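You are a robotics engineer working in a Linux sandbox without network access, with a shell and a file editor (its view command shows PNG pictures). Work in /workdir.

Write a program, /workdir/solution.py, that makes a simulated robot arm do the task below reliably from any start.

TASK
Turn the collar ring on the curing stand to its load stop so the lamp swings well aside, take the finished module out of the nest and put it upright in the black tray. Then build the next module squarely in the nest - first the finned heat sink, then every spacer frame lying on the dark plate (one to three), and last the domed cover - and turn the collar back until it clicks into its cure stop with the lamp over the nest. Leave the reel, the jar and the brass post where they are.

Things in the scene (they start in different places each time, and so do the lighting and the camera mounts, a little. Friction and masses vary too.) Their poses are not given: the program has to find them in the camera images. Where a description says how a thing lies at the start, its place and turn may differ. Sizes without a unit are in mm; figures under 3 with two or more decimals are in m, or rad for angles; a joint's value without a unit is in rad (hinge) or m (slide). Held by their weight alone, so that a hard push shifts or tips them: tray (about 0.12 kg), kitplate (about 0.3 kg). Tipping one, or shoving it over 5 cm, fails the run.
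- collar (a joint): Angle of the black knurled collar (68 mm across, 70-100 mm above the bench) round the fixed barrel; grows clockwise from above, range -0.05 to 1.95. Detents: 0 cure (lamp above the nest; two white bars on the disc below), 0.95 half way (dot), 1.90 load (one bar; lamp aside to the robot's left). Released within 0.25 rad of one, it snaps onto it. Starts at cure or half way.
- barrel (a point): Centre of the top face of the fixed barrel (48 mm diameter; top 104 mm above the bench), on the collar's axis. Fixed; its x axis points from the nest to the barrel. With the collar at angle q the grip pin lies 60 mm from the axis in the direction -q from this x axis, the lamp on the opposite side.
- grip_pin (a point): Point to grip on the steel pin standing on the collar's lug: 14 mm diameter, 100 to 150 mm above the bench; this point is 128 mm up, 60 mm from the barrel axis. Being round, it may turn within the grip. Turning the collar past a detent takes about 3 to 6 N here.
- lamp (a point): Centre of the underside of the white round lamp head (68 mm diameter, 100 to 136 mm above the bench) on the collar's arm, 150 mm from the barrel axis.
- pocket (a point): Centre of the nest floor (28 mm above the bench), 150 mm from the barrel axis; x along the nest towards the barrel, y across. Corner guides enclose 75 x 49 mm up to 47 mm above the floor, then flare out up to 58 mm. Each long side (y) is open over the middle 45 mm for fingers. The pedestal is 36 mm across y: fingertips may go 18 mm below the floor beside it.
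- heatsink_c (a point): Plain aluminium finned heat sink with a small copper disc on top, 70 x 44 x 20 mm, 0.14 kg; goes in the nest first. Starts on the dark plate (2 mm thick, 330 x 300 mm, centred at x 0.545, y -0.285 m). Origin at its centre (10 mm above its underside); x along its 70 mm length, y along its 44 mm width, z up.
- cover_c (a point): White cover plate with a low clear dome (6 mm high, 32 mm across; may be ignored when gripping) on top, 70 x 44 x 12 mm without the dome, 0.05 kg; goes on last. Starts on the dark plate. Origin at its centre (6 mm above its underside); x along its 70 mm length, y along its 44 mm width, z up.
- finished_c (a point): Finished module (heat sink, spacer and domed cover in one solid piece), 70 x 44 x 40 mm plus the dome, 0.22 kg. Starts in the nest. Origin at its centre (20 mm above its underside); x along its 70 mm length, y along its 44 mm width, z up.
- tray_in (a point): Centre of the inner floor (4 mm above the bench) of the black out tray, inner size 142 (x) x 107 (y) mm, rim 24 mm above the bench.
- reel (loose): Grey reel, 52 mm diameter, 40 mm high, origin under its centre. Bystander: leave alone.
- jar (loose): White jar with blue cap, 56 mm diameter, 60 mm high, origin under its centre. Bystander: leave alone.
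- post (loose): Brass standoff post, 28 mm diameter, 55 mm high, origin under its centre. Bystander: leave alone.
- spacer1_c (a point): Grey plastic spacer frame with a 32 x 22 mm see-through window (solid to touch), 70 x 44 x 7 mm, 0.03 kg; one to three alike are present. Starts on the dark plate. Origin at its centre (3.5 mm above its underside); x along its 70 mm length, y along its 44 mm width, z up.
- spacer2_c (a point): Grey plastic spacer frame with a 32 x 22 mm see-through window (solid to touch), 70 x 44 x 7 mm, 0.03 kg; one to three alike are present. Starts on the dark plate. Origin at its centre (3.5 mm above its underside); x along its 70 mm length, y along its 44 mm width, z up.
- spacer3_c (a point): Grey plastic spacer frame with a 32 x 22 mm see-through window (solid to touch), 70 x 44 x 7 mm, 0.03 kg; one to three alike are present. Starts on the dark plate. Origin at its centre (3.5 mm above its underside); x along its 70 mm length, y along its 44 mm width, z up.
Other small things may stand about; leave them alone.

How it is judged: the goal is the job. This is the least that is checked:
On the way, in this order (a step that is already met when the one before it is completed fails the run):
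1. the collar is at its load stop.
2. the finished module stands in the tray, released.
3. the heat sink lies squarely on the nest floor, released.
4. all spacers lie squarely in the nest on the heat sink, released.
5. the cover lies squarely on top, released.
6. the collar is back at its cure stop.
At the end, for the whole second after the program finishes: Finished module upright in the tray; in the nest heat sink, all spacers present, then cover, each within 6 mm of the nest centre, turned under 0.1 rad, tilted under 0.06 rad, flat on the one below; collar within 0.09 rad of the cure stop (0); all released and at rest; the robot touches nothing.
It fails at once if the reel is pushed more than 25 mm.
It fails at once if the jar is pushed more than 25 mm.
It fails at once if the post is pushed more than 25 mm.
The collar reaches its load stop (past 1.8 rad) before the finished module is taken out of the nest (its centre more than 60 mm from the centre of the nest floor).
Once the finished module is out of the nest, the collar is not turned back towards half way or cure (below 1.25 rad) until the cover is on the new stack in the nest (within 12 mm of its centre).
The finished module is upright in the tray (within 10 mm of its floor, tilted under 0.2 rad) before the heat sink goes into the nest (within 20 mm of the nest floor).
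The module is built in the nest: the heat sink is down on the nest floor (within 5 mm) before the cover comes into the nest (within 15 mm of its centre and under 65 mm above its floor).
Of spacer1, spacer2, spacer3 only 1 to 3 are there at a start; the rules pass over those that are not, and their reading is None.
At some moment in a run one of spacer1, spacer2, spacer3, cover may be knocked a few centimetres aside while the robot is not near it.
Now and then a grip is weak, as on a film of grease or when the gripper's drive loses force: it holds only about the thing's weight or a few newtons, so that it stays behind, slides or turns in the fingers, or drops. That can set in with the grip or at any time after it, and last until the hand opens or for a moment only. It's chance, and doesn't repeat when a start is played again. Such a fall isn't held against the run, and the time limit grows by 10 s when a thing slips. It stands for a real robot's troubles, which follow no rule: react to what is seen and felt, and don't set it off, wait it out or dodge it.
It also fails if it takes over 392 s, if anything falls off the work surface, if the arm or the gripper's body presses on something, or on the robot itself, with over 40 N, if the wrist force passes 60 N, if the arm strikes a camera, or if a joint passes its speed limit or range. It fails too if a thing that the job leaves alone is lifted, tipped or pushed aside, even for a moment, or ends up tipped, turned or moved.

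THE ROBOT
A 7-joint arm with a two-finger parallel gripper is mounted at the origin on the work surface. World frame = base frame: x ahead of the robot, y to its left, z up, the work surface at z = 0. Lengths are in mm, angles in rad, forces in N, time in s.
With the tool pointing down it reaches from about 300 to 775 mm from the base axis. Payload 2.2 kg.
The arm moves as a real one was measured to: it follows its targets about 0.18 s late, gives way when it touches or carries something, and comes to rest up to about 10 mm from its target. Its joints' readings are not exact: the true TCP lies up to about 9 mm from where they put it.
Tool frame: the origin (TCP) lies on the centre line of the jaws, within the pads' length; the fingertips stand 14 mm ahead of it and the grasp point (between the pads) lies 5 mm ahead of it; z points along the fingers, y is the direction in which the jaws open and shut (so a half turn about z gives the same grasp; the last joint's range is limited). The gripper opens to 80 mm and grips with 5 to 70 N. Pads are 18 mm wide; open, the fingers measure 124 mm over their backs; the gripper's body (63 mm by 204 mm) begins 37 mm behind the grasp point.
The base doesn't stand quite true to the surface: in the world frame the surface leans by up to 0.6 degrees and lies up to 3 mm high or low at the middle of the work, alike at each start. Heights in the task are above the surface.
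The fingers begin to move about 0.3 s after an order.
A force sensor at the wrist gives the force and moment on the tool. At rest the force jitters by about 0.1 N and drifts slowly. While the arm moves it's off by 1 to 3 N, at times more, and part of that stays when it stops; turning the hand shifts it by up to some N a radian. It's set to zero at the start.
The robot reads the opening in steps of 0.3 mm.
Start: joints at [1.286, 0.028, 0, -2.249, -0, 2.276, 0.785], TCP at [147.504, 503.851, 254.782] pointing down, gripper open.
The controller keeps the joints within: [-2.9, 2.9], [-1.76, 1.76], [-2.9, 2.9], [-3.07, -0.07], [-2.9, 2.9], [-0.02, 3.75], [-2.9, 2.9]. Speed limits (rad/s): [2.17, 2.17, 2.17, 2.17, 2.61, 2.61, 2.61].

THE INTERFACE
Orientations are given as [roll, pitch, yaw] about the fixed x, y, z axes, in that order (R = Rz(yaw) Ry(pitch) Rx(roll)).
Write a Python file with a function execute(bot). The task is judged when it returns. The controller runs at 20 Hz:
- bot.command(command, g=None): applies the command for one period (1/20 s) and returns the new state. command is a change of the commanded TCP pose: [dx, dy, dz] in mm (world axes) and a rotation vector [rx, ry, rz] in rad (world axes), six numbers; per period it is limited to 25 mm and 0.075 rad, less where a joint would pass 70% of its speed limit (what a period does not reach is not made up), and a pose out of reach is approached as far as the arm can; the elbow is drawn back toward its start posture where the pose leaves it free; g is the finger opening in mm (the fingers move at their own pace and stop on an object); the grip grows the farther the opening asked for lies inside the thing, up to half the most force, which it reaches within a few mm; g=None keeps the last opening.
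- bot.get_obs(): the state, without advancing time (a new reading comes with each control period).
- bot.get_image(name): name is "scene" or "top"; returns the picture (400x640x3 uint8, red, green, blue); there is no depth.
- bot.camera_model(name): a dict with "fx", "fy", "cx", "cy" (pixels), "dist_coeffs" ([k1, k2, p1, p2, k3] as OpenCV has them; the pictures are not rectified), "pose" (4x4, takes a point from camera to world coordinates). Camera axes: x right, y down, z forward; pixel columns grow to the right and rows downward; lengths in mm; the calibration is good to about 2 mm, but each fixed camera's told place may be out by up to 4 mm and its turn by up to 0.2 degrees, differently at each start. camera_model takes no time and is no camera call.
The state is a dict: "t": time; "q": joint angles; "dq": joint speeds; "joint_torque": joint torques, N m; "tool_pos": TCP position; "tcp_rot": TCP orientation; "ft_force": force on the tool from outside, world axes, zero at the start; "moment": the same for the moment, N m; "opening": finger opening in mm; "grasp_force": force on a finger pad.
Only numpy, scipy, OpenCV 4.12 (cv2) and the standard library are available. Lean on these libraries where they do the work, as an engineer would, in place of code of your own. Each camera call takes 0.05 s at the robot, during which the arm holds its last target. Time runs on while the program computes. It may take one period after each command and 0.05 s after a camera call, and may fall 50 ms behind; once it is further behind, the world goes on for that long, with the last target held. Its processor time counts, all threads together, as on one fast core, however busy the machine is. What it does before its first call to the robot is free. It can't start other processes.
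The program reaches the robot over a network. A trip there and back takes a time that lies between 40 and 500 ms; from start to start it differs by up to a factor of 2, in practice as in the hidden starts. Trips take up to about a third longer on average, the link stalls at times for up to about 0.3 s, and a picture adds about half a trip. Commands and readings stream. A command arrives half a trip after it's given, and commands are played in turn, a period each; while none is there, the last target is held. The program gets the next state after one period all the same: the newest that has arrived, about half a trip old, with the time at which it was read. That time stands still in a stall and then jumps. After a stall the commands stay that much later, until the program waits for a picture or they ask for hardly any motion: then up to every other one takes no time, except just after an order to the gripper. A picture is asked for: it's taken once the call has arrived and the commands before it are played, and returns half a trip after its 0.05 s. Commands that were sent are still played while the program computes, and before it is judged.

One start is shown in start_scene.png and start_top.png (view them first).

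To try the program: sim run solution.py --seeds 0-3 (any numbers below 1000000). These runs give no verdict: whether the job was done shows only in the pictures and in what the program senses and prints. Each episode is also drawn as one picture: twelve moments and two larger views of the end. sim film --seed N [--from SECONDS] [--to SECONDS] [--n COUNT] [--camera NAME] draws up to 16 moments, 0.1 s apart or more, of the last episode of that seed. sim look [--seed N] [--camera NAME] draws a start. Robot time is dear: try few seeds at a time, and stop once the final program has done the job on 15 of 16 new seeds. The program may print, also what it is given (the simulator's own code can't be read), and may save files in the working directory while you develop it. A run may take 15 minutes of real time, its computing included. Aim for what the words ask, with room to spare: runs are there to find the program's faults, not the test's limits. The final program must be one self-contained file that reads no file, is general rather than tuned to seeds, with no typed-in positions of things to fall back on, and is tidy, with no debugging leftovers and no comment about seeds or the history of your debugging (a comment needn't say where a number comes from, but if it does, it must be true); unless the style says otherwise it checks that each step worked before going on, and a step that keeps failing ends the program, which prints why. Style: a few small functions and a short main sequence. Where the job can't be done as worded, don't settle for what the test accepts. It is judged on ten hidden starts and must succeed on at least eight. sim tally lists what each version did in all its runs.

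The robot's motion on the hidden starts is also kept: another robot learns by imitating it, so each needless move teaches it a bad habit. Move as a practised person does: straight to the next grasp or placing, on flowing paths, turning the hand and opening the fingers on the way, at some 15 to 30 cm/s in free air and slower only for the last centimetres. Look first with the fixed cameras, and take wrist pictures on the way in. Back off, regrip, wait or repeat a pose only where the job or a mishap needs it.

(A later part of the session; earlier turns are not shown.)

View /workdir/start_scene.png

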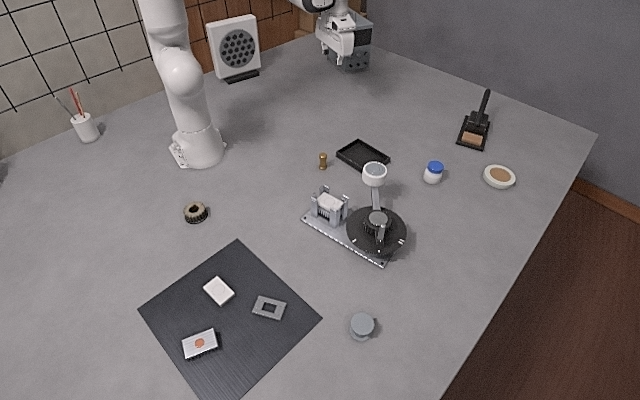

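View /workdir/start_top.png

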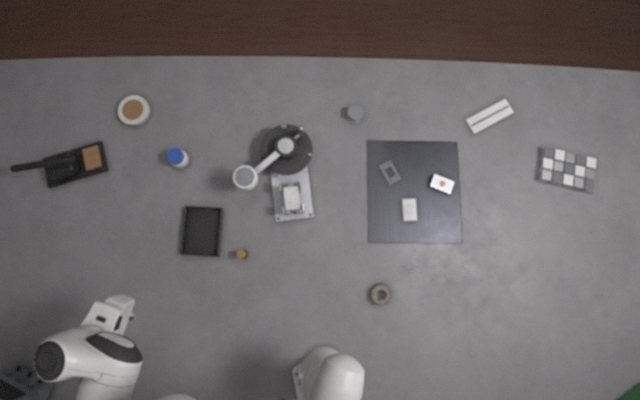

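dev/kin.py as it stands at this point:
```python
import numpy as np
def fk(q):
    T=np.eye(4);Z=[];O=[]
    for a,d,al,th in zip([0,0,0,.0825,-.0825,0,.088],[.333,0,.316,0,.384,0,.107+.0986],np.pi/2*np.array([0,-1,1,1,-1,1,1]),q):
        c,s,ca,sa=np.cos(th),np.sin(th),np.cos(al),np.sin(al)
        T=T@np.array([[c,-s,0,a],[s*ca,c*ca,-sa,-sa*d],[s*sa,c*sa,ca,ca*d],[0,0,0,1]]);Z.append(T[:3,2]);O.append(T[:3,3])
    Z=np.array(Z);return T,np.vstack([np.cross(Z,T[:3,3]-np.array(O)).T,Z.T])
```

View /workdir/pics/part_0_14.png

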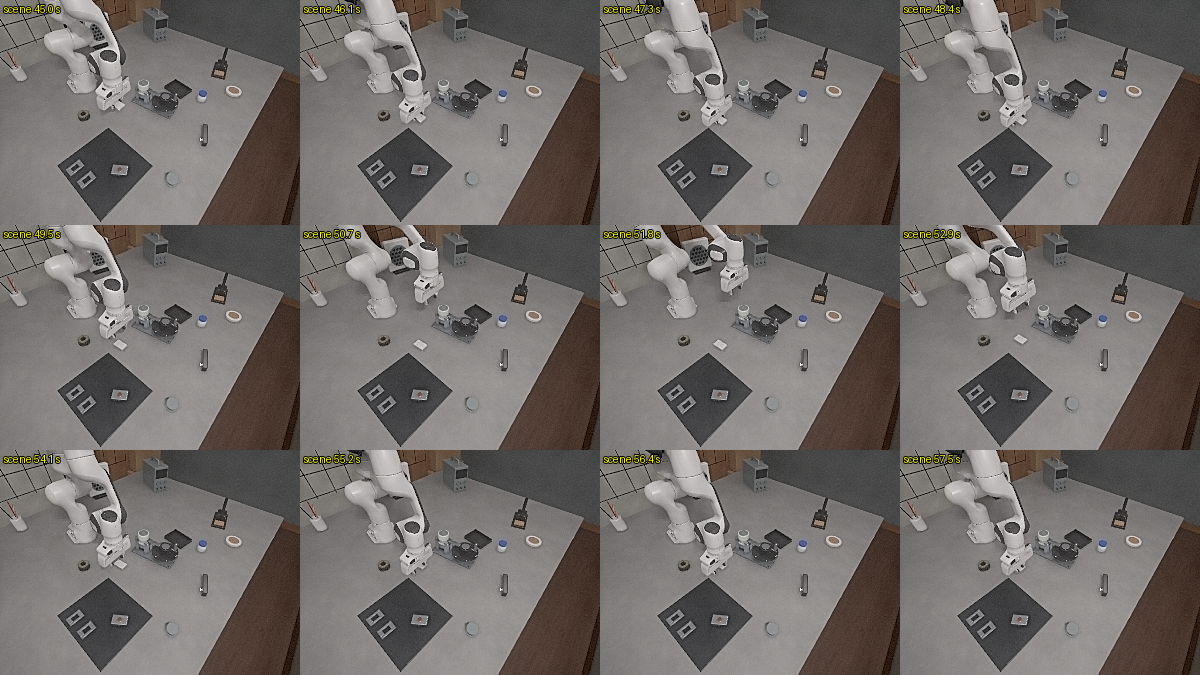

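```bash
cd /workdir/dev; cat > id2.py <<'E'
from kin import *
import pickle,glob
from scipy.spatial.transform import Rotation as Rot
np.set_printoptions(precision=2,suppress=True,linewidth=220)
out,L=pickle.load(open(glob.glob('../data/cal_*')[0],'rb'))
for i in range(360,560,5):
    o=L[i][3];print(i,o['dq'],o['joint_torque'])
t=np.array([l[3]['t'] for l in L]);k=np.arange(len(t))
print((t-k*.05)[::20])
E
python3 id2.py
```

```text
360 [ 0.41 -0.28  0.22 -0.21  0.19 -0.02  0.51] [ -0.03 -17.12  -1.87  17.89   1.46   1.66   0.54]
365 [-0. -0.  0. -0.  0. -0.  0.] [  0.61 -15.19  -3.07  18.02   1.04   1.7    0.54]
370 [ 0.    0.   -0.15  0.   -0.01 -0.   -0.  ] [ -0.39 -14.6   -4.    18.09  -0.56   1.97  -0.16]
375 [-0.16  0.06 -0.42  0.01 -0.25  0.06 -0.34] [ -1.87 -12.76  -3.1   20.47  -0.47   2.66  -0.59]
380 [-0.21  0.12 -0.42  0.05 -0.25  0.08 -0.41] [ -1.42 -12.94  -2.52  20.87  -0.47   2.65  -0.57]
385 [-0.05  0.17 -0.13  0.15 -0.09  0.04 -0.18] [ -2.71 -16.96  -2.97  21.03  -0.51   2.72  -0.6 ]
390 [-0.23  0.37 -0.29  0.38 -0.06 -0.   -0.47] [ -1.43 -18.61  -1.25  20.34  -0.49   2.58  -0.55]
395 [-0.21  0.47 -0.2   0.49  0.   -0.   -0.45] [ -0.98 -22.67  -0.58  20.28  -0.32   2.2   -0.53]
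400 [-0.22  0.49 -0.11  0.56  0.   -0.06 -0.38] [ -1.28 -26.92  -0.98  20.5    0.59   1.66  -0.53]
405 [-0.18  0.43 -0.    0.39  0.    0.   -0.21] [  0.01 -30.1   -0.13  19.18   1.4    1.82  -0.5 ]
410 [-0.02  0.33  0.03  0.02  0.04  0.27 -0.04] [ -1.07 -32.91   0.11  19.78   1.43   2.67  -0.51]
415 [-0.05  0.32  0.06  0.01  0.03  0.29 -0.  ] [ -1.87 -34.5   -0.73  19.48   1.43   2.65  -0.53]
420 [-0.07  0.35  0.06  0.09  0.04  0.28 -0.01] [ -1.57 -35.87  -0.47  18.34   1.39   2.64  -0.53]
425 [-0.06  0.25  0.05  0.1   0.02  0.17  0.  ] [ -1.6  -38.46  -0.49  17.99   1.36   2.65  -0.48]
430 [-0.05  0.11  0.04  0.07  0.    0.07 -0.  ] [ -1.54 -38.05  -0.3   17.21   1.35   2.65  -0.39]
435 [-0.04  0.11  0.04  0.06 -0.    0.07 -0.  ] [ -1.53 -38.11  -0.15  16.99   1.32   2.64  -0.31]
440 [-0.02  0.08  0.03  0.05  0.    0.05  0.  ] [ -1.59 -38.93  -0.07  16.94   1.19   2.66  -0.22]
445 [-0.01  0.05  0.02  0.02  0.    0.03 -0.  ] [ -1.64 -38.96  -0.    16.76   1.     2.67  -0.12]
450 [-0.    0.05  0.02  0.    0.    0.03  0.  ] [ -1.67 -38.99   0.05  16.61   0.75   2.66  -0.04]
455 [-0.  0.  0. -0. -0.  0. -0.] [ -1.34 -36.95   0.47  15.36   0.46   2.44   0.02]
460 [ 0. -0.  0. -0.  0.  0.  0.] [ -1.31 -36.34   0.53  14.71   0.22   2.33   0.09]
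465 [-0.01 -0.    0.01  0.   -0.   -0.    0.  ] [ -1.3  -36.49   0.58  14.79   0.04   2.34   0.11]
470 [-0.01  0.    0.01 -0.    0.   -0.   -0.  ] [ -1.27 -36.5    0.65  14.78  -0.12   2.35   0.13]
475 [-0.    0.02  0.02  0.   -0.    0.04  0.  ] [ -1.69 -36.49   0.22  14.44  -0.23   1.82   0.2 ]
480 [-0.01 -0.    0.01  0.    0.    0.    0.  ] [ -1.67 -36.49   0.31  14.5   -0.37   1.93   0.2 ]
485 [-0.01 -0.    0.01 -0.    0.   -0.    0.  ] [ -1.67 -36.5    0.37  14.5   -0.49   1.93   0.21]
490 [ 0.   -0.    0.   -0.   -0.01  0.    0.  ] [ -1.68 -38.32  -0.09  14.52  -0.71   1.52   0.34]
495 [-0.   -0.16  0.   -0.   -0.04 -0.22  0.01] [ -1.65 -44.29  -0.82  16.46  -0.67   1.89   0.54]
500 [ 0.   -0.36 -0.01 -0.03 -0.06 -0.36  0.04] [ -1.54 -40.69  -1.18  15.05  -0.64   1.7    0.53]
505 [-0.   -0.34 -0.02 -0.06 -0.05 -0.31  0.05] [ -1.22 -39.15  -1.11  16.16  -0.62   1.7    0.52]
510 [-0.   -0.32 -0.01 -0.04 -0.05 -0.29  0.05] [ -1.07 -38.26  -1.12  17.18  -0.57   1.7    0.54]
515 [-0.   -0.3  -0.02 -0.05 -0.03 -0.24  0.22] [ -0.94 -36.09  -1.35  17.49  -0.54   1.71   0.59]
520 [ 0.01 -0.18 -0.07 -0.22  0.    0.    0.85] [  0.12 -34.12  -1.15  17.83  -0.55   1.92   0.52]
525 [ 0.03 -0.14 -0.08 -0.22 -0.    0.02  1.01] [  0.25 -34.31  -1.07  18.49  -0.55   2.69   0.47]
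530 [ 0.01 -0.18 -0.07 -0.22 -0.02  0.04  1.04] [  0.16 -33.15  -1.18  18.32  -0.55   2.62   0.47]
535 [ 0.   -0.2  -0.05 -0.22 -0.03  0.02  1.06] [ -0.32 -30.99  -1.12  18.13  -0.52   2.61   0.47]
540 [-0.   -0.19 -0.04 -0.21 -0.03  0.02  1.03] [ -1.34 -29.25  -1.02  18.03  -0.51   2.63   0.46]
545 [-0.03  0.01 -0.   -0.22 -0.    0.26  0.39] [ -1.21 -25.54  -0.51  17.33  -0.46   2.69   0.4 ]
550 [-0.02  0.06 -0.   -0.22  0.    0.33  0.22] [ -1.23 -24.4   -0.29  17.36  -0.34   2.69   0.45]
555 [-0.04  0.39  0.04 -0.03  0.    0.46  0.03] [ -1.42 -27.48   0.16  15.67   0.84   2.71   0.54]
[0.83 0.83 0.83 0.83 0.83 0.83 0.83 0.82 0.83 0.82 0.82 0.83 0.82 0.83 0.82 0.83 0.83 0.82 0.83 1.31 1.5  1.51 1.51 1.49 1.49 1.51 1.51 1.5  1.51 1.5  1.51 1.5  1.51 1.51 1.48 2.09 2.09 2.08 2.08 2.08 2.08 2.09 2.09
 2.08 2.09 2.08 2.09 2.09 2.09 2.69 2.71 2.7  2.69 2.67 2.71 2.71 2.71 2.68 2.69 2.71 2.71 2.69 2.7  2.69 3.31 3.31 3.27 3.31 3.3  3.31 3.31 3.31 3.3  3.29 3.31 3.31 3.31 3.31 3.31 3.27 4.01 3.99 3.99 4.   4.01 4.01
 4.01 3.99 4.01 4.01 4.01 4.01 3.98 4.   4.   4.01 3.99]
```

```bash
cd /workdir/dev; cat > id3.py <<'E'
from kin import *
import pickle,glob
from scipy.spatial.transform import Rotation as Rot
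from scipy.optimize import least_squares
np.set_printoptions(precision=3,suppress=True,linewidth=220)
out,L=pickle.load(open('../data/cal_536.pkl','rb'))
O=[l[3] for l in L];t=np.array([o['t'] for o in O]);k=np.arange(len(t));W=np.array([l[1] for l in L])
q=np.array([o['q'] for o in O]);dq=np.array([o['dq'] for o in O]);J=np.array([fk(a)[1] for a in q])
R=Rot.from_euler('xyz',[o['tcp_rot'] for o in O]).as_matrix();F=np.array([o['ft_force'] for o in O])
M=np.c_[[o['tool_pos'] for o in O],np.arctan2(R[:,1,0],R[:,0,0]),R[:,1,2],-R[:,0,2]]
from scipy.ndimage import maximum_filter1d,median_filter,uniform_filter1d
base=median_filter(t-k*.05,41);kk=(t-base)/.05;age=k-kk
tau=np.array([o['joint_torque'] for o in O])
sg=np.sign(dq)*(abs(dq)>.012)
# friction state: moving joints only
s=np.zeros_like(q)
for i in range(1,len(q)): s[i]=np.clip(s[i-1]+(q[i]-q[i-1])/.002,-1,1)
ddq=np.gradient(uniform_filter1d(dq,5,axis=0),axis=0)/.05
ok=(M[:,2]>34)&(age<1)&(k>20)
wt=np.array([1,1,1,200,200,200.]);perm=[0,1,2,5,3,4]
def pred(x):
    K=np.diag(np.exp(x[:7]))+np.einsum('nij,i,nik->njk',J,np.repeat(np.exp(x[7:9]),3),J)
    d=np.linalg.solve(K,(s*x[9:16]+x[16:23]+dq*x[23:30]+ddq*x[31:35].repeat([3,1,2,1]))[...,None])[...,0]+dq*x[30]
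    return np.einsum('nij,nj->ni',J,d)[:,perm]*[1e3,1e3,1e3,1,1,1]
def cmd(D): return np.c_[[np.interp(kk-D,k,W[:,j]) for j in range(6)]].T
x0=np.r_[np.log([40,30,50,25,35,25,10,400,15]),1.3,1.3,1,1,.95,.48,.53,np.zeros(7),np.zeros(7),.1,np.zeros(4)];x=x0.copy()
pw=np.r_[np.ones(9)*3,10,3,3,3,100,100,100,np.ones(7)*10,np.ones(7),10,np.ones(4)]
for it in range(5):
    p=pred(x);Ds=np.arange(1,14,.25)
    c=np.array([uniform_filter1d(np.minimum((((cmd(D)-M-p)*wt)**2).sum(1),400)*ok,25) for D in Ds]);D=median_filter(Ds[c.argmin(0)],21)
    E=cmd(D)-M
    x=least_squares(lambda x:np.r_[((E-pred(x))*wt)[ok].ravel(),(x-x0)*pw],x,loss='soft_l1',max_nfev=15).x
    r=(E-pred(x))*wt;slow=ok&(abs(dq).max(1)<.15)
    print(np.median(abs(r[ok]),0),r[slow].std(0),(E*wt)[slow].std(0))
print(np.exp(x[:9]));print(x[9:30].reshape(3,7),x[30:]);print(D[::20]);print(maximum_filter1d(age,20)[::20].round())
E
python3 id3.py
```

```text
[1.578 1.337 1.074 0.664 0.694 0.505] [1.725 1.533 1.592 1.48  1.111 0.532] [6.603 2.527 4.784 3.012 2.275 1.375]
[1.497 1.223 1.001 0.725 0.725 0.523] [1.836 1.531 1.307 1.403 1.127 0.542] [6.547 2.491 4.694 2.998 2.269 1.37 ]
[1.412 1.2   1.008 0.76  0.712 0.522] [1.803 1.534 1.274 1.363 1.117 0.549] [6.516 2.475 4.558 2.988 2.258 1.352]
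[1.448 1.205 1.014 0.793 0.716 0.517] [1.79  1.526 1.266 1.348 1.121 0.547] [6.498 2.476 4.487 2.986 2.253 1.35 ]
[1.434 1.278 1.014 0.788 0.709 0.513] [1.77  1.553 1.271 1.338 1.122 0.55 ] [6.47  2.488 4.439 2.976 2.248 1.349]
[ 96.201  56.601 126.327   3.201  37.763  47.113   3.895 345.782   9.422]
[[ 0.599  1.312  0.562  0.749  0.939  0.574  0.188]
 [-0.518 -0.087  0.192 -0.256  0.148 -0.059 -0.039]
 [ 5.978  5.745  6.566  2.987  1.619  2.103  0.668]] [ 0.059  0.868  0.225  0.119 -0.025]
[1.   4.5  4.75 4.75 5.   5.   5.   3.25 3.25 6.   6.25 6.25 6.25 6.25 3.25 7.25 7.75 7.75 7.75 8.5  8.5  8.5  9.   3.25 3.25 8.5  8.5  8.5  8.25 9.   3.25 3.25 5.5  5.5  5.25 5.   5.   5.   5.75 3.   3.   5.   5.
 6.25 7.25 3.   3.   7.25 7.   7.   4.75 4.75 5.   5.25 3.   7.25 7.   7.   7.25 3.   3.   5.   5.   4.75 5.   5.   5.   5.25 3.   3.   5.   5.25 5.25 5.25 5.75 3.   5.25 8.5  8.5  8.5  5.   7.25 7.5  7.75 3.   3.
 7.25 7.5  7.5  7.75 7.5  7.75 3.   7.5  7.25 7.25 7.25]
[0. 0. 1. 1. 0. 0. 0. 1. 1. 2. 0. 2. 0. 1. 1. 3. 1. 1. 0. 4. 0. 1. 0. 0. 1. 1. 1. 2. 4. 0. 1. 3. 1. 2. 1. 0. 1. 0. 0. 0. 0. 0. 0. 3. 0. 1. 0. 0. 0. 0. 0. 0. 2. 1. 1. 0. 1. 0. 0. 1. 0. 1. 0. 1. 1. 1. 1. 1. 0. 0. 1. 0. 1.
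 0. 1. 0. 1. 5. 1. 1. 0. 4. 1. 1. 1. 1. 0. 1. 1. 1. 1. 0. 0. 2. 1. 1. 1.]
```

```bash
cd /workdir/dev; sed -e 's/pw=np.r_\[np.ones(9)\*3,10,3,3,3,100,100,100/pw=np.r_[np.ones(7)*300,3,3,3,3,3,3,3,3,3/' id3.py > id4.py; python3 id4.py | head -9
sed -e 's/pw=np.r_\[np.ones(9)\*3,10,3,3,3,100,100,100/pw=np.r_[np.ones(7)*3,300,300,3,3,3,3,300,300,300/; s/400,15\]/.01,.01]/' id3.py > id5.py; python3 id5.py | head -9
```

```text
[1.43  1.479 1.058 0.76  0.96  0.535] [1.509 1.539 1.584 1.706 1.203 0.496] [6.603 2.527 4.784 3.012 2.275 1.375]
[1.464 1.168 0.939 0.756 0.993 0.558] [1.645 1.542 1.376 1.652 1.233 0.51 ] [6.509 2.518 4.62  2.987 2.265 1.353]
[1.382 1.161 0.959 0.725 0.985 0.555] [1.648 1.543 1.245 1.635 1.235 0.508] [6.5   2.482 4.54  2.983 2.257 1.351]
[1.341 1.177 0.949 0.706 0.986 0.558] [1.643 1.527 1.238 1.608 1.228 0.518] [6.476 2.475 4.469 2.983 2.25  1.339]
[1.324 1.202 0.957 0.698 0.981 0.555] [1.661 1.525 1.234 1.603 1.219 0.521] [6.479 2.472 4.434 2.977 2.247 1.339]
[ 40.031  30.067  50.013  19.145  34.978  25.059   9.99  172.153   5.097]
[[ 0.309  0.673  0.292  0.724  0.576  0.351  0.268]
 [-0.202 -0.019  0.058 -0.207  0.082 -0.025 -0.069]
 [ 4.946  3.888  5.428  4.338  3.225  1.447  1.005]] [ 0.039  0.455  0.253  0.092 -0.019]
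[3.718 1.915 3.249 1.062 1.51  2.019] [3.932 2.669 2.871 2.459 1.828 1.252] [7.065 3.375 6.508 3.083 2.395 1.527]
[3.253 1.754 1.914 0.746 1.608 2.043] [3.769 2.344 2.35  1.934 1.746 1.126] [6.552 2.984 5.197 3.018 2.294 1.447]
[3.266 1.719 1.949 0.785 1.649 2.028] [3.672 2.358 2.446 1.654 1.733 1.122] [6.539 2.922 5.029 3.008 2.279 1.438]
[3.259 1.608 1.921 0.809 1.728 1.934] [3.616 2.279 2.396 1.5   1.745 1.148] [6.537 2.798 4.929 3.007 2.276 1.432]
[3.233 1.62  1.875 0.797 1.75  1.962] [3.584 2.277 2.38  1.475 1.767 1.115] [6.537 2.777 4.932 3.009 2.275 1.433]
[ 30.323  19.587  58.772  24.524  98.553 100.978  35.574   0.01    0.01 ]
[[ 0.058  0.171  0.046  0.231  0.951  0.478  0.53 ]
 [-0.137 -0.028  0.14  -0.075  0.228 -0.027 -0.185]
 [-0.44   0.904 -0.308  1.17  -1.302 10.971  0.692]] [0.146 0.268 0.292 1.228 0.224]
```

```bash
cd /workdir/dev; cat > arm.py <<'E'


# ---------------------------------------------------------------- the arm

PERIOD = 0.05
TIP = 14.0
TURN_RATE = 1.1
BLEND = np.hanning(11)[1:-1] / np.hanning(11).sum()

# Link offsets (m) and twists of the seven joints, up to the TCP.
LINKS = list(zip([0, 0, 0, 0.0825, -0.0825, 0, 0.088], [0.333, 0, 0.316, 0, 0.384, 0, 0.2056],
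                 np.pi / 2 * np.array([0, -1, 1, 1, -1, 1, 1])))
# The arm's springiness and friction, fitted to logged motion; only their ratios matter.
JOINT_STIFFNESS = np.diag([40, 30, 50, 19, 35, 25, 10])
TOOL_STIFFNESS = np.diag([172, 172, 172, 5.1, 5.1, 5.1])
FRICTION = np.array([0.31, 0.67, 0.29, 0.72, 0.58, 0.35, 0.27])
TORQUE_BIAS = np.array([-0.20, -0.02, 0.06, -0.21, 0.08, -0.03, -0.07])
# Hand-eye calibration: the arm's reading less the bench-frame pose, as factors of (1, x, y in m).
READING_ERROR = np.array([[0, 0, 0], [0, 0, 0], [3.3, 7.0, 6.0], [0, 0, 0]])


def jacobian(q):
    frame, axes, origins = np.eye(4), [], []
    for (a, d, twist), angle in zip(LINKS, q):
        c, s, ct, st = np.cos(angle), np.sin(angle), np.cos(twist), np.sin(twist)
        frame = frame @ [[c, -s, 0, a], [s * ct, c * ct, -st, -st * d],
                         [s * st, c * st, ct, ct * d], [0, 0, 0, 1]]
        axes.append(frame[:3, 2])
        origins.append(frame[:3, 3])
    return np.vstack([np.cross(axes, frame[:3, 3] - origins).T, np.transpose(axes)])


def reading_error(pose):
    return READING_ERROR @ [1, pose[0] / 1000, pose[1] / 1000]


class Arm:
    """Steers the fingertips, pointing down, by poses (x, y, z, yaw) in the bench frame.

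    `goal` runs along straight lines; the arm is sent a running mean of it, which rounds the
    corners, plus the lead it needs to overcome its joints' friction.
    """

    def __init__(self, bot):
        self.bot = bot
        self.read(bot.get_obs())
        self.goal = self.pose.copy()
        self.sent = np.r_[self.state["tool_pos"], 0, 0, self.pose[3]]
        self.targets = deque([self.sent] * len(BLEND), maxlen=len(BLEND))
        self.sliding = np.zeros(7)
        self.width = None
        self.log = []

    def read(self, state):
        self.state = state
        axes = Rotation.from_euler("xyz", state["tcp_rot"]).as_matrix()
        reading = np.r_[state["tool_pos"] + TIP * axes[:, 2], np.arctan2(axes[1, 0], axes[0, 0])]
        self.pose = reading - reading_error(reading)
        self.force = np.array(state["ft_force"])
        self.opening = state["opening"]

    def step(self, change=np.zeros(4)):
        """Shift the goal and run one control period."""
        self.goal = self.goal + change
        jac = jacobian(self.state["q"])
        joint_change = np.linalg.pinv(jac) @ np.r_[change[:3] / 1000, 0, 0, change[3]]
        self.sliding = np.clip(self.sliding + joint_change / 0.002, -1, 1)
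        lead = jac @ np.linalg.solve(JOINT_STIFFNESS + jac.T @ TOOL_STIFFNESS @ jac,
                                     FRICTION * self.sliding + TORQUE_BIAS)
        x, y, z, yaw = self.goal + reading_error(self.goal)
        self.targets.append([x, y, z + TIP, 0, 0, yaw] + lead * [1000, 1000, 1000, 1, 1, 1])
        target = BLEND @ np.array(self.targets)
        new, old = (Rotation.from_euler("zxy", p[[5, 3, 4]]) for p in (target, self.sent))
        self.read(self.bot.command(np.r_[target[:3] - self.sent[:3], (new * old.inv()).as_rotvec()],
                                   self.width))
        self.sent = target
        self.log.append((self.goal, target, self.width, self.state, self.pose, self.sliding))

    def line(self, to, speed):
        """The goal's steps, one per period, to the given pose."""
        way = np.array(to, float) - self.goal
        count = int(np.ceil(max(np.linalg.norm(way[:3]) / speed, abs(way[3]) / TURN_RATE) / PERIOD))
        return [way / max(count, 1)] * count

    def move(self, to, speed):
        for change in self.line(to, speed):
            self.step(change)

    def wait(self, seconds):
        for _ in range(round(seconds / PERIOD)):
            self.step()
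E
cat > cal_main.py <<'E'
import pickle
def execute(bot):
    C=[Camera(n,bot.camera_model(n)) for n in('scene','top')]
    def look():
        for c in C:c.show(bot.get_image(c.name))
    look();st,q,_=find_stand(C);P=find_parts(C,(365,725,-450,-120));A=Arm(bot);out=[]
    p=P[0][1];floor=2
    if st[1]>100: T=[(530,-190,1.5),(610,-240,0),(400,-50,.1),(520,-50,-.1),(640,-50,1.4),(650,-370,-.7)]
    else: T=[(440,-370,0.2),(480,150,.1),(420,90,1.4),(620,170,0),(430,330,0.),(420,100,-.1)]
    A.width=66;A.move([450,100,210,.3],250);H=170
    for t in T:
        A.width=66;y=wrap(p[2],np.pi)
        A.move([p[0],p[1],H,y],250);A.move([p[0],p[1],45,y],150);A.move([p[0],p[1],floor+8,y],50);A.wait(1.0)
        o0=A.state;g0=A.pose;A.width=30;A.wait(1.2);o1=A.state;g1=A.pose
        A.move([p[0],p[1],H,y],150);A.move([t[0],t[1],H,t[2]],250);A.move([t[0],t[1],45,t[2]],150)
        floor=2 if t[1]<-135 else 0
        A.move([t[0],t[1],floor+5,t[2]],40);A.wait(1.);o2=A.state;g2=A.pose;A.width=66;A.wait(.9);o3=A.state
        A.move([t[0],t[1],H,t[2]],150)
        a=np.arctan2(t[1],t[0]);a+=.7 if a<0.1 else -.7
        A.move([340*np.cos(a),340*np.sin(a),210,t[2]],250);A.wait(.6);look()
        ol=part_outline('heat sink',floor)
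        p2,s=search(C,ol,around(t,20),t[2]+np.arange(-.1,.11,.05));p2=refine(C,ol,p2)
        print(np.round(p,2),np.round(g0,2),np.round(g1,2),round(o1['opening'],1),'->',np.round(g2,2),np.round(o2['ft_force'],1),np.round(p2,2),round(s,2),round(o2['opening'],1))
        out.append((p,o0,o1,o2,o3,p2,[refine([c],ol,p2) for c in C],g1,g2));p=p2
        if s<.4:break
    pickle.dump((out,A.log),open('/workdir/data/calb_%d.pkl'%st[0],'wb'))
E
cat vision.py arm.py cal_main.py > cal.py; cd ..; sim run dev/cal.py --seeds 14
```

```text
seed 14: ran (34.93 s, 0.42 s of it while the program computed)
  peaks (forces smoothed over 0.04 s; joint_speed as a share of its limit): {'wrist_N': 8.56, 'joint_speed': 0.39}
  printed:
    [ 617.07 -255.26    0.65] [ 615.3  -253.34    9.75    0.66] [ 615.65 -254.19    9.34    0.67] 43.8 -> [ 527.83 -187.42    9.33    1.49] [-0.5  0.6  0.9] [ 521.53 -182.41    1.46] 0.9 43.8
    [ 521.53 -182.41    1.46] [ 521.52 -181.84   21.96    1.46] [ 526.48 -182.96   21.57    1.46] 30.0 -> [ 6.0751e+02 -2.3853e+02  6.9900e+00  2.0000e-02] [-0.3  0.4 -0.1] [ 6.1910e+02 -2.5219e+02  1.7000e-01] 0.1 30.0
seed 14 drawn, picture: /workdir/pics/film_20_14.png
1 run
```

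```bash
cd /workdir/dev; python3 - <<'E'
import pickle,numpy as np,glob
np.set_printoptions(precision=2,suppress=True,linewidth=200)
out,L=pickle.load(open(glob.glob('../data/calb_*')[0],'rb'))
print(out[0][6])
for i,(a,w,g,o,p,s) in enumerate(L):
    if 90<i<470 and i%3==0: print(i,'%.2f'%o['t'],a.round(1),p.round(1),(o['tcp_rot'][:2]%np.pi+1.57)%np.pi-1.57,g,'%.1f %.1f'%(o['opening'],o['grasp_force']),o['ft_force'].round(1))
E
cd ..; sim film --seed 14 --from 13 --to 23 --n 16
```

```text
[array([ 521.52, -182.44,    1.47]), array([ 521.18, -182.13,    1.46])]
93 5.57 [ 617.1 -255.3   35.7    0.6] [ 605.7 -250.9   91.6    0.6] [0.   0.01] 66 66.0 0.0 [ 2.1 -0.3  0.2]
96 5.72 [ 617.1 -255.3   28.7    0.6] [ 605.4 -250.7   70.5    0.6] [0.   0.01] 66 66.0 0.0 [-1.1  0.1  0.3]
99 5.88 [ 617.1 -255.3   21.7    0.6] [ 604.9 -250.8   50.1    0.6] [0.   0.01] 66 66.0 0.0 [-0.7  1.6 -1. ]
102 6.03 [ 617.1 -255.3   14.7    0.6] [ 605.4 -250.8   36.9    0.6] [0.01 0.  ] 66 66.0 0.0 [-0.3 -0.2  0.7]
105 6.17 [ 617.1 -255.3   10.     0.6] [ 607.5 -250.8   30.2    0.6] [ 0.01 -0.  ] 66 66.0 0.0 [ 0.7  0.7 -0.4]
108 6.33 [ 617.1 -255.3   10.     0.6] [ 610.8 -251.2   25.8    0.6] [ 0.01 -0.01] 66 66.0 0.0 [-1.2 -0.2 -0.2]
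111 6.47 [ 617.1 -255.3   10.     0.6] [ 613.5 -252.1   20.8    0.6] [ 0.01 -0.01] 66 66.0 0.0 [0.3 0.5 0.7]
114 6.62 [ 617.1 -255.3   10.     0.6] [ 614.2 -252.5   15.1    0.6] [ 0.01 -0.01] 66 66.0 0.0 [0.2 0.  0.3]
117 6.77 [ 617.1 -255.3   10.     0.6] [ 614.3 -252.7   10.4    0.6] [ 0.01 -0.01] 66 66.0 0.0 [-0.4  0.7 -0.3]
120 6.92 [ 617.1 -255.3   10.     0.6] [ 614.7 -252.9    9.4    0.7] [ 0.01 -0.01] 66 66.0 0.0 [ 0.  0. -0.]
123 7.08 [ 617.1 -255.3   10.     0.6] [ 615.2 -253.3    9.7    0.7] [ 0.01 -0.01] 66 66.0 0.0 [-0.2  0.1 -0.2]
126 7.22 [ 617.1 -255.3   10.     0.6] [ 615.3 -253.5    9.7    0.7] [ 0.01 -0.01] 30 66.0 0.0 [-0.2  0.1 -0.2]
129 7.38 [ 617.1 -255.3   10.     0.6] [ 615.3 -253.6    9.6    0.7] [ 0.01 -0.01] 30 66.0 0.0 [-0.   0.1 -0.1]
132 7.53 [ 617.1 -255.3   10.     0.6] [ 615.3 -253.7    9.4    0.7] [ 0.01 -0.01] 30 66.0 0.0 [-0.1  0.1 -0.1]
135 7.62 [ 617.1 -255.3   10.     0.6] [ 615.3 -253.7    9.4    0.7] [ 0.01 -0.02] 30 64.5 0.0 [-0.5  0.2 -0.2]
138 7.81 [ 617.1 -255.3   10.     0.6] [ 615.4 -254.1    9.3    0.7] [ 0.01 -0.02] 30 47.8 0.1 [ 0.2  0.1 -0.4]
141 7.97 [ 617.1 -255.3   10.     0.6] [ 615.5 -254.1    9.3    0.7] [ 0.01 -0.02] 30 43.8 34.9 [-0.5  0.3  0.6]
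144 8.11 [ 617.1 -255.3   10.     0.6] [ 615.5 -254.1    9.3    0.7] [ 0.01 -0.02] 30 43.8 34.9 [-0.5  0.2  0.6]
147 8.28 [ 617.1 -255.3   10.     0.6] [ 615.6 -254.1    9.3    0.7] [ 0.01 -0.02] 30 43.8 34.9 [-0.2  0.2  0.7]
150 8.41 [ 617.1 -255.3   24.5    0.6] [ 615.7 -254.2    9.3    0.7] [ 0.01 -0.02] 30 43.8 34.9 [-0.7  0.2  0.9]
153 8.57 [ 617.1 -255.3   46.4    0.6] [ 615.7 -254.2    9.3    0.7] [ 0.01 -0.02] 30 43.8 34.9 [-0.5  0.2  0.9]
156 8.70 [ 617.1 -255.3   68.2    0.6] [ 615.8 -254.2    9.3    0.7] [ 0.01 -0.02] 30 43.8 35.0 [-0.4  0.5  1.2]
159 8.88 [ 617.1 -255.3   90.     0.6] [ 616.2 -254.7   10.9    0.7] [ 0.   -0.01] 30 43.8 34.9 [ 0.1 -0.2 -2.6]
162 9.03 [ 617.1 -255.3  111.8    0.6] [ 617.7 -255.5   23.4    0.7] [ 0.   -0.01] 30 43.8 34.9 [-0.5  1.2 -3.4]
165 9.18 [ 617.1 -255.3  133.6    0.6] [ 620.  -256.2   47.3    0.7] [ 0. -0.] 30 43.8 34.9 [ 0.6  0.3 -1.1]
168 9.32 [ 617.1 -255.3  155.5    0.6] [ 620.9 -256.2   71.6    0.7] [ 0. -0.] 30 43.8 34.9 [-0.3  0.9 -2.2]
171 9.40 [ 611.6 -251.2  170.     0.7] [ 620.9 -256.    84.9    0.7] [ 0. -0.] 30 43.8 34.9 [-1.2 -0.6 -2.7]
174 9.62 [ 595.3 -238.9  170.     0.9] [ 620.2 -255.3  117.7    0.7] [ 0. -0.] 30 43.8 34.9 [-0.7  1.6 -2.5]
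177 9.76 [ 579.  -226.7  170.     1. ] [ 619.6 -255.   134.3    0.7] [ 0. -0.] 30 43.8 34.9 [-0.7 -0.3 -1.8]
180 9.93 [ 562.6 -214.5  170.     1.2] [ 618.6 -254.3  153.     0.7] [-0. -0.] 30 43.8 34.9 [-0.6  0.1 -1.8]
183 10.06 [ 546.3 -202.2  170.     1.3] [ 615.2 -250.4  164.2    0.7] [-0.01 -0.  ] 30 43.8 34.9 [ 0.7 -1.  -1.3]
186 10.22 [ 530.  -190.   170.     1.5] [ 601.6 -239.5  167.8    0.9] [0. 0.] 30 43.8 34.9 [-0.7  0.5 -1. ]
189 10.38 [ 530.  -190.   147.9    1.5] [ 586.3 -227.8  166.3    1. ] [0.01 0.  ] 30 43.8 34.9 [-0.9  0.3 -1.9]
192 10.52 [ 530.  -190.   125.9    1.5] [ 571.  -215.8  165.     1.2] [ 0.01 -0.  ] 30 43.8 34.9 [ 0.9 -0.9 -0.8]
195 10.68 [ 530.  -190.   103.8    1.5] [ 554.1 -202.4  164.1    1.3] [ 0.01 -0.  ] 30 43.8 34.9 [ 0.5  0.4 -2. ]
198 10.81 [ 530.  -190.    81.8    1.5] [ 542.  -193.4  159.4    1.4] [ 0.01 -0.01] 30 43.8 34.9 [ 1.1  0.  -0.5]
201 10.95 [ 530.  -190.    59.7    1.5] [ 533.5 -188.7  145.9    1.5] [ 0.01 -0.01] 30 43.8 34.9 [-0.1  1.1 -0.4]
204 11.12 [ 530.  -190.    43.1    1.5] [ 528.1 -186.6  123.1    1.5] [ 0.01 -0.  ] 30 43.8 34.9 [0.9 1.  0.7]
207 11.27 [ 530.  -190.    37.4    1.5] [ 527.1 -185.7  102.     1.5] [ 0.01 -0.01] 30 43.8 34.9 [ 0.7 -0.5 -1.2]
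210 11.40 [ 530.  -190.    31.7    1.5] [ 526.1 -186.1   81.6    1.5] [ 0.01 -0.01] 30 43.8 34.9 [-0.1  0.3  0. ]
213 11.56 [ 530.  -190.    26.     1.5] [ 523.9 -186.6   58.4    1.5] [ 0.01 -0.01] 30 43.8 34.9 [-0.2 -0.2 -1.9]
216 11.72 [ 530.  -190.    20.3    1.5] [ 521.7 -185.5   40.4    1.5] [ 0.01 -0.01] 30 43.8 34.9 [ 0.4 -0.2 -1.4]
219 11.88 [ 530.  -190.    14.6    1.5] [ 520.6 -184.6   31.3    1.5] [ 0.01 -0.01] 30 43.8 34.9 [-0.1  1.3 -2.2]
222 12.03 [ 530.  -190.     8.9    1.5] [ 520.8 -184.5   27.7    1.5] [ 0.01 -0.01] 30 43.8 34.9 [-0.6  0.4 -1.1]
225 12.17 [ 530.  -190.     7.     1.5] [ 522.6 -185.2   24.8    1.5] [ 0.   -0.01] 30 43.8 34.9 [-0.3  0.6 -1.5]
228 12.32 [ 530.  -190.     7.     1.5] [ 525.  -186.2   20.2    1.5] [ 0.   -0.01] 30 43.8 34.9 [ 0.3  0.4 -1.1]
231 12.46 [ 530.  -190.     7.     1.5] [ 526.1 -186.7   14.6    1.5] [ 0. -0.] 30 43.8 34.9 [ 0.4  0.2 -1.7]
234 12.62 [ 530.  -190.     7.     1.5] [ 526.9 -187.1    9.4    1.5] [ 0. -0.] 30 43.8 34.9 [ 0.1 -0.1 -0.3]
237 12.77 [ 530.  -190.     7.     1.5] [ 527.7 -187.4    9.3    1.5] [ 0. -0.] 30 43.8 34.9 [-0.1  0.4  0.7]
240 12.93 [ 530.  -190.     7.     1.5] [ 527.8 -187.4    9.3    1.5] [ 0. -0.] 30 43.8 34.9 [-0.4  0.4  0.8]
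243 13.07 [ 530.  -190.     7.     1.5] [ 527.8 -187.4    9.3    1.5] [ 0. -0.] 30 43.8 34.9 [-0.5  0.6  0.9]
246 13.22 [ 530.  -190.     7.     1.5] [ 527.8 -187.4    9.3    1.5] [ 0. -0.] 66 43.8 34.9 [-0.4  0.6  1. ]
249 13.35 [ 530.  -190.     7.     1.5] [ 527.8 -187.4    9.3    1.5] [ 0. -0.] 66 43.8 34.9 [-0.4  0.6  1.2]
252 13.52 [ 530.  -190.     7.     1.5] [ 527.8 -187.4    9.3    1.5] [0. 0.] 66 43.8 34.9 [-0.4  0.5  1.2]
255 13.68 [ 530.  -190.     7.     1.5] [ 527.9 -187.6    9.2    1.5] [0. 0.] 66 47.8 0.0 [-0.  -0.   0.2]
258 13.82 [ 530.  -190.     7.     1.5] [ 527.8 -187.9    8.3    1.5] [0. 0.] 66 61.9 0.0 [ 0.   0.1 -0.3]
261 13.97 [ 530.  -190.     7.     1.5] [ 527.8 -188.1    7.8    1.5] [0. 0.] 66 66.0 0.0 [-0.   0.2 -0.1]
264 14.12 [ 530.  -190.    29.2    1.5] [ 527.9 -188.1    7.8    1.5] [0. 0.] 66 66.0 0.0 [ 0.   0.2 -0. ]
267 14.24 [ 530.  -190.    51.5    1.5] [ 527.9 -188.1    7.8    1.5] [0. 0.] 66 66.0 0.0 [ 0.   0.3 -0. ]
270 14.42 [ 530.  -190.    73.7    1.5] [ 528.  -188.1    7.8    1.5] [0. 0.] 66 66.0 0.0 [ 0.1  0.2 -0.1]
273 14.57 [ 530.  -190.    95.9    1.5] [ 528.9 -188.5    9.9    1.5] [-0.  0.] 66 66.0 0.0 [-1.  -0.4 -2. ]
276 14.72 [ 530.  -190.   118.1    1.5] [ 531.3 -189.8   23.9    1.5] [-0.    0.01] 66 66.0 0.0 [-0.3 -1.  -1.9]
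279 14.85 [ 530.  -190.   140.4    1.5] [ 533.7 -191.2   43.9    1.5] [-0.    0.01] 66 66.0 0.0 [0.8 0.2 0.4]
282 15.03 [ 530.  -190.   162.6    1.5] [ 534.7 -192.2   73.9    1.5] [-0.    0.01] 66 66.0 0.0 [-0.7 -1.3  1.6]
285 15.17 [ 516.4 -170.1  172.6    1.5] [ 534.2 -192.4   96.3    1.5] [-0.    0.01] 66 66.0 0.0 [-0.6 -0.5  0.4]
288 15.31 [ 495.9 -140.3  176.5    1.5] [ 533.6 -192.5  117.3    1.5] [-0.    0.01] 66 66.0 0.0 [ 1.1  1.7 -1.6]
291 15.47 [ 475.5 -110.4  180.3    1.5] [ 532.5 -192.4  140.4    1.5] [0.   0.01] 66 66.0 0.0 [-1.  -0.8  0.8]
294 15.62 [455.  -80.6 184.2   1.5] [ 530.3 -189.4  161.1    1.5] [-0.    0.01] 66 66.0 0.0 [ 1.1 -0.3 -0.1]
297 15.77 [434.6 -50.7 188.1   1.5] [ 522.5 -174.7  171.5    1.5] [-0.01  0.01] 66 66.0 0.0 [0.1 0.4 0.1]
300 15.92 [414.1 -20.9 191.9   1.5] [ 506.  -144.6  175.2    1.5] [0.   0.01] 66 66.0 0.0 [ 0.1 -0.2 -0.9]
303 16.06 [393.7   9.  195.8   1.5] [ 487.4 -113.3  178.     1.5] [0.01 0.01] 66 66.0 0.0 [-1.4 -0.4 -0. ]
306 16.07 [373.2  38.8 199.7   1.5] [ 486.3 -111.5  178.2    1.5] [0.01 0.01] 66 66.0 0.0 [-1.2 -0.4  0.8]
309 16.37 [352.8  68.7 203.5   1.5] [444.5 -51.2 186.    1.5] [0.02 0.01] 66 66.0 0.0 [-0.5  3.1  0. ]
312 16.52 [332.3  98.5 207.4   1.5] [429.5 -33.4 189.5   1.5] [0.01 0.02] 66 66.0 0.0 [-0.7 -0.3 -0.2]
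315 16.68 [318.7 118.4 210.    1.5] [412.8  -8.2 191.3   1.5] [0.01 0.01] 66 66.0 0.0 [ 1.2 -0.3 -1. ]
318 16.82 [318.7 118.4 210.    1.5] [394.7  24.  194.1   1.5] [ 0. -0.] 66 66.0 0.0 [-1.7 -0.1  1.4]
321 16.98 [318.7 118.4 210.    1.5] [373.9  56.3 198.2   1.5] [ 0. -0.] 66 66.0 0.0 [-0.3  0.6 -0.5]
324 17.12 [318.7 118.4 210.    1.5] [351.7  86.5 202.8   1.5] [ 0.01 -0.  ] 66 66.0 0.0 [-1.2 -1.   1.5]
327 17.94 [325.5 108.4 208.7   1.5] [318.4 120.4 209.3   1.5] [0. 0.] 66 66.0 0.0 [-0.1  0.1 -0.2]
330 18.09 [345.8  78.3 204.7   1.5] [318.3 120.4 209.3   1.5] [0. 0.] 66 66.0 0.0 [ 0.1  0.1 -0. ]
333 18.24 [366.   48.2 200.7   1.5] [318.7 119.6 209.4   1.5] [0. 0.] 66 66.0 0.0 [ 0.   0.2 -0.6]
336 18.37 [386.3  18.1 196.7   1.5] [320.5 116.  210.1   1.5] [ 0. -0.] 66 66.0 0.0 [-1.5  0.5 -0.7]
339 18.54 [406.6 -11.9 192.7   1.5] [333.8  93.7 209.4   1.5] [-0.01 -0.  ] 66 66.0 0.0 [-0.6  3.  -0.8]
342 18.69 [426.9 -42.  188.7   1.5] [352.   65.2 206.4   1.5] [-0.01 -0.  ] 66 66.0 0.0 [ 0.1 -0.5  0.9]
345 18.84 [447.2 -72.1 184.7   1.5] [371.3  36.9 202.7   1.5] [-0.01 -0.  ] 66 66.0 0.0 [-0.1  0.1  1.2]
348 18.99 [ 467.4 -102.2  180.7    1.5] [391.3   7.8 199.    1.5] [-0.01 -0.  ] 66 66.0 0.0 [-0.9 -0.6  1.3]
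351 19.14 [ 487.7 -132.3  176.7    1.5] [411.3 -21.9 195.3   1.5] [-0.01 -0.01] 66 66.0 0.0 [-2.1  0.5  1.1]
354 19.27 [ 508.  -162.4  172.7    1.5] [427.9 -46.8 192.2   1.5] [-0.01 -0.01] 66 66.0 0.0 [ 0.9 -1.5 -0.1]
357 19.44 [ 521.5 -182.4  162.6    1.5] [451.2 -81.8 187.7   1.5] [-0.01 -0.01] 66 66.0 0.0 [ 0.2 -0.5  1.2]
360 19.57 [ 521.5 -182.4  140.6    1.5] [ 468.1 -107.2  184.3    1.5] [-0.01 -0.  ] 66 66.0 0.0 [-1.4  0.2 -0.2]
363 19.73 [ 521.5 -182.4  118.5    1.5] [ 490.6 -141.6  179.2    1.5] [-0.02  0.01] 66 66.0 0.0 [ 0.2  0.6 -0.2]
366 19.89 [ 521.5 -182.4   96.5    1.5] [ 505.8 -169.1  169.5    1.5] [-0.02  0.01] 66 66.0 0.0 [2.3 0.8 2.9]
369 20.04 [ 521.5 -182.4   74.4    1.5] [ 509.4 -180.8  151.5    1.5] [-0.    0.01] 66 66.0 0.0 [1.2 0.  0.3]
372 20.19 [ 521.5 -182.4   52.4    1.5] [ 509.8 -182.1  129.     1.5] [0.   0.01] 66 66.0 0.0 [ 0.8 -0.2 -0. ]
375 20.31 [ 521.5 -182.4   40.     1.5] [ 510.4 -181.   111.5    1.5] [0.   0.01] 66 66.0 0.0 [ 1.1  1.  -1.3]
378 20.31 [ 521.5 -182.4   32.5    1.5] [ 510.4 -181.   111.5    1.5] [0.   0.01] 66 66.0 0.0 [ 1.1  1.  -1.3]
381 20.64 [ 521.5 -182.4   25.     1.5] [ 509.5 -178.6   66.8    1.5] [0.01 0.01] 66 66.0 0.0 [ 1.1 -0.4 -0.3]
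384 20.78 [ 521.5 -182.4   17.5    1.5] [ 510.1 -178.8   58.5    1.5] [0.01 0.01] 66 66.0 0.0 [-0.4 -0.1 -0.1]
387 20.94 [ 521.5 -182.4   10.     1.5] [ 510.1 -178.7   47.4    1.5] [0.   0.01] 66 66.0 0.0 [ 0.7 -0.4 -0.4]
390 21.09 [ 521.5 -182.4   10.     1.5] [ 509.8 -178.6   36.3    1.5] [0.01 0.01] 66 66.0 0.0 [ 0.3  0.8 -0.4]
393 21.23 [ 521.5 -182.4   10.     1.5] [ 510.9 -179.    29.1    1.5] [0.01 0.01] 66 66.0 0.0 [-0.7  0.9 -0. ]
396 21.39 [ 521.5 -182.4   10.     1.5] [ 514.3 -180.1   22.4    1.5] [0.   0.01] 66 66.0 7.9 [-4.7  2.3 11.8]
399 21.53 [ 521.5 -182.4   10.     1.5] [ 519.4 -180.9   22.2    1.5] [-0.    0.01] 66 66.0 2.0 [-1.1  0.1  4.5]
402 21.68 [ 521.5 -182.4   10.     1.5] [ 521.2 -181.7   22.     1.5] [-0.01  0.01] 66 66.0 3.4 [-1.2  0.8  6.4]
405 21.83 [ 521.5 -182.4   10.     1.5] [ 521.5 -181.8   21.9    1.5] [-0.01  0.  ] 66 66.0 3.4 [-1.3  1.   6.6]
408 21.98 [ 521.5 -182.4   10.     1.5] [ 521.5 -181.8   22.     1.5] [-0.01  0.  ] 30 66.0 3.4 [-1.4  0.7  6.8]
411 22.11 [ 521.5 -182.4   10.     1.5] [ 521.6 -181.8   21.9    1.5] [-0.01  0.  ] 30 66.0 3.4 [-1.5  0.8  6.8]
414 22.28 [ 521.5 -182.4   10.     1.5] [ 521.6 -181.8   22.     1.5] [-0.01  0.  ] 30 66.0 3.4 [-1.7  0.7  6.9]
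417 22.44 [ 521.5 -182.4   10.     1.5] [ 521.6 -181.8   21.9    1.5] [-0.01  0.  ] 30 66.0 3.4 [-1.6  0.9  6.7]
420 22.56 [ 521.5 -182.4   10.     1.5] [ 521.6 -181.8   22.     1.5] [-0.01  0.  ] 30 65.7 3.3 [-1.2  0.7  6.7]
423 22.74 [ 521.5 -182.4   10.     1.5] [ 524.9 -182.5   21.7    1.5] [-0.02  0.  ] 30 50.4 2.8 [ 1.9 -0.2  5.3]
426 22.89 [ 521.5 -182.4   10.     1.5] [ 526.3 -182.9   21.6    1.5] [-0.02  0.  ] 30 35.4 2.8 [ 1.4 -0.1  5.6]
429 23.03 [ 521.5 -182.4   10.     1.5] [ 526.5 -182.9   21.6    1.5] [-0.02  0.  ] 30 30.2 2.9 [ 1.4 -0.1  5.8]
432 23.19 [ 521.5 -182.4   17.3    1.5] [ 526.5 -183.    21.6    1.5] [-0.02  0.  ] 30 30.0 2.8 [ 1.7 -0.1  5.7]
435 23.34 [ 521.5 -182.4   39.1    1.5] [ 526.5 -182.9   21.6    1.5] [-0.02  0.  ] 30 30.0 3.0 [ 1.3 -0.3  6.1]
438 23.49 [ 521.5 -182.4   60.9    1.5] [ 526.5 -183.    21.6    1.5] [-0.02 -0.  ] 30 30.0 3.2 [ 1.  -0.   6.6]
441 23.64 [ 521.5 -182.4   82.7    1.5] [ 526.5 -183.    21.6    1.5] [-0.02 -0.  ] 30 30.0 3.3 [ 1.2 -0.   6.6]
444 23.79 [ 521.5 -182.4  104.5    1.5] [ 526.5 -182.9   21.8    1.5] [-0.02 -0.  ] 30 30.0 0.6 [ 0.8 -0.1  1.4]
447 23.94 [ 521.5 -182.4  126.4    1.5] [ 524.6 -182.    26.4    1.5] [-0.01 -0.  ] 30 30.0 0.0 [-0.1 -0.2 -1. ]
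450 24.08 [ 521.5 -182.4  148.2    1.5] [ 525.5 -181.7   43.4    1.5] [-0.   -0.01] 30 30.0 0.0 [ 1.4 -0.3 -0.4]
453 24.23 [ 521.5 -182.4  170.     1.5] [ 527.  -181.6   68.4    1.5] [-0.   -0.01] 30 30.0 0.0 [0.3 0.6 0.9]
456 24.38 [ 531.4 -188.8  170.     1.3] [ 527.2 -181.1   91.8    1.5] [-0.   -0.01] 30 30.0 0.0 [-0.3  0.7 -0.2]
459 24.52 [ 541.2 -195.2  170.     1.1] [ 526.8 -180.6  113.3    1.5] [-0.   -0.01] 30 30.0 0.0 [-0.3  1.4 -0.1]
462 24.69 [ 551.  -201.6  170.     1. ] [ 525.8 -180.   138.5    1.5] [-0.   -0.01] 30 30.0 0.0 [-0.6 -0.3 -0.3]
465 24.82 [ 560.9 -208.   170.     0.8] [ 524.6 -179.7  154.3    1.5] [-0.   -0.01] 30 30.0 0.0 [-0.3 -1.3  0.8]
468 24.96 [ 570.7 -214.4  170.     0.7] [ 526.1 -182.2  165.6    1.4] [-0.01 -0.01] 30 30.0 0.0 [1.  1.  0.7]
picture: /workdir/pics/part_1_14.png
```

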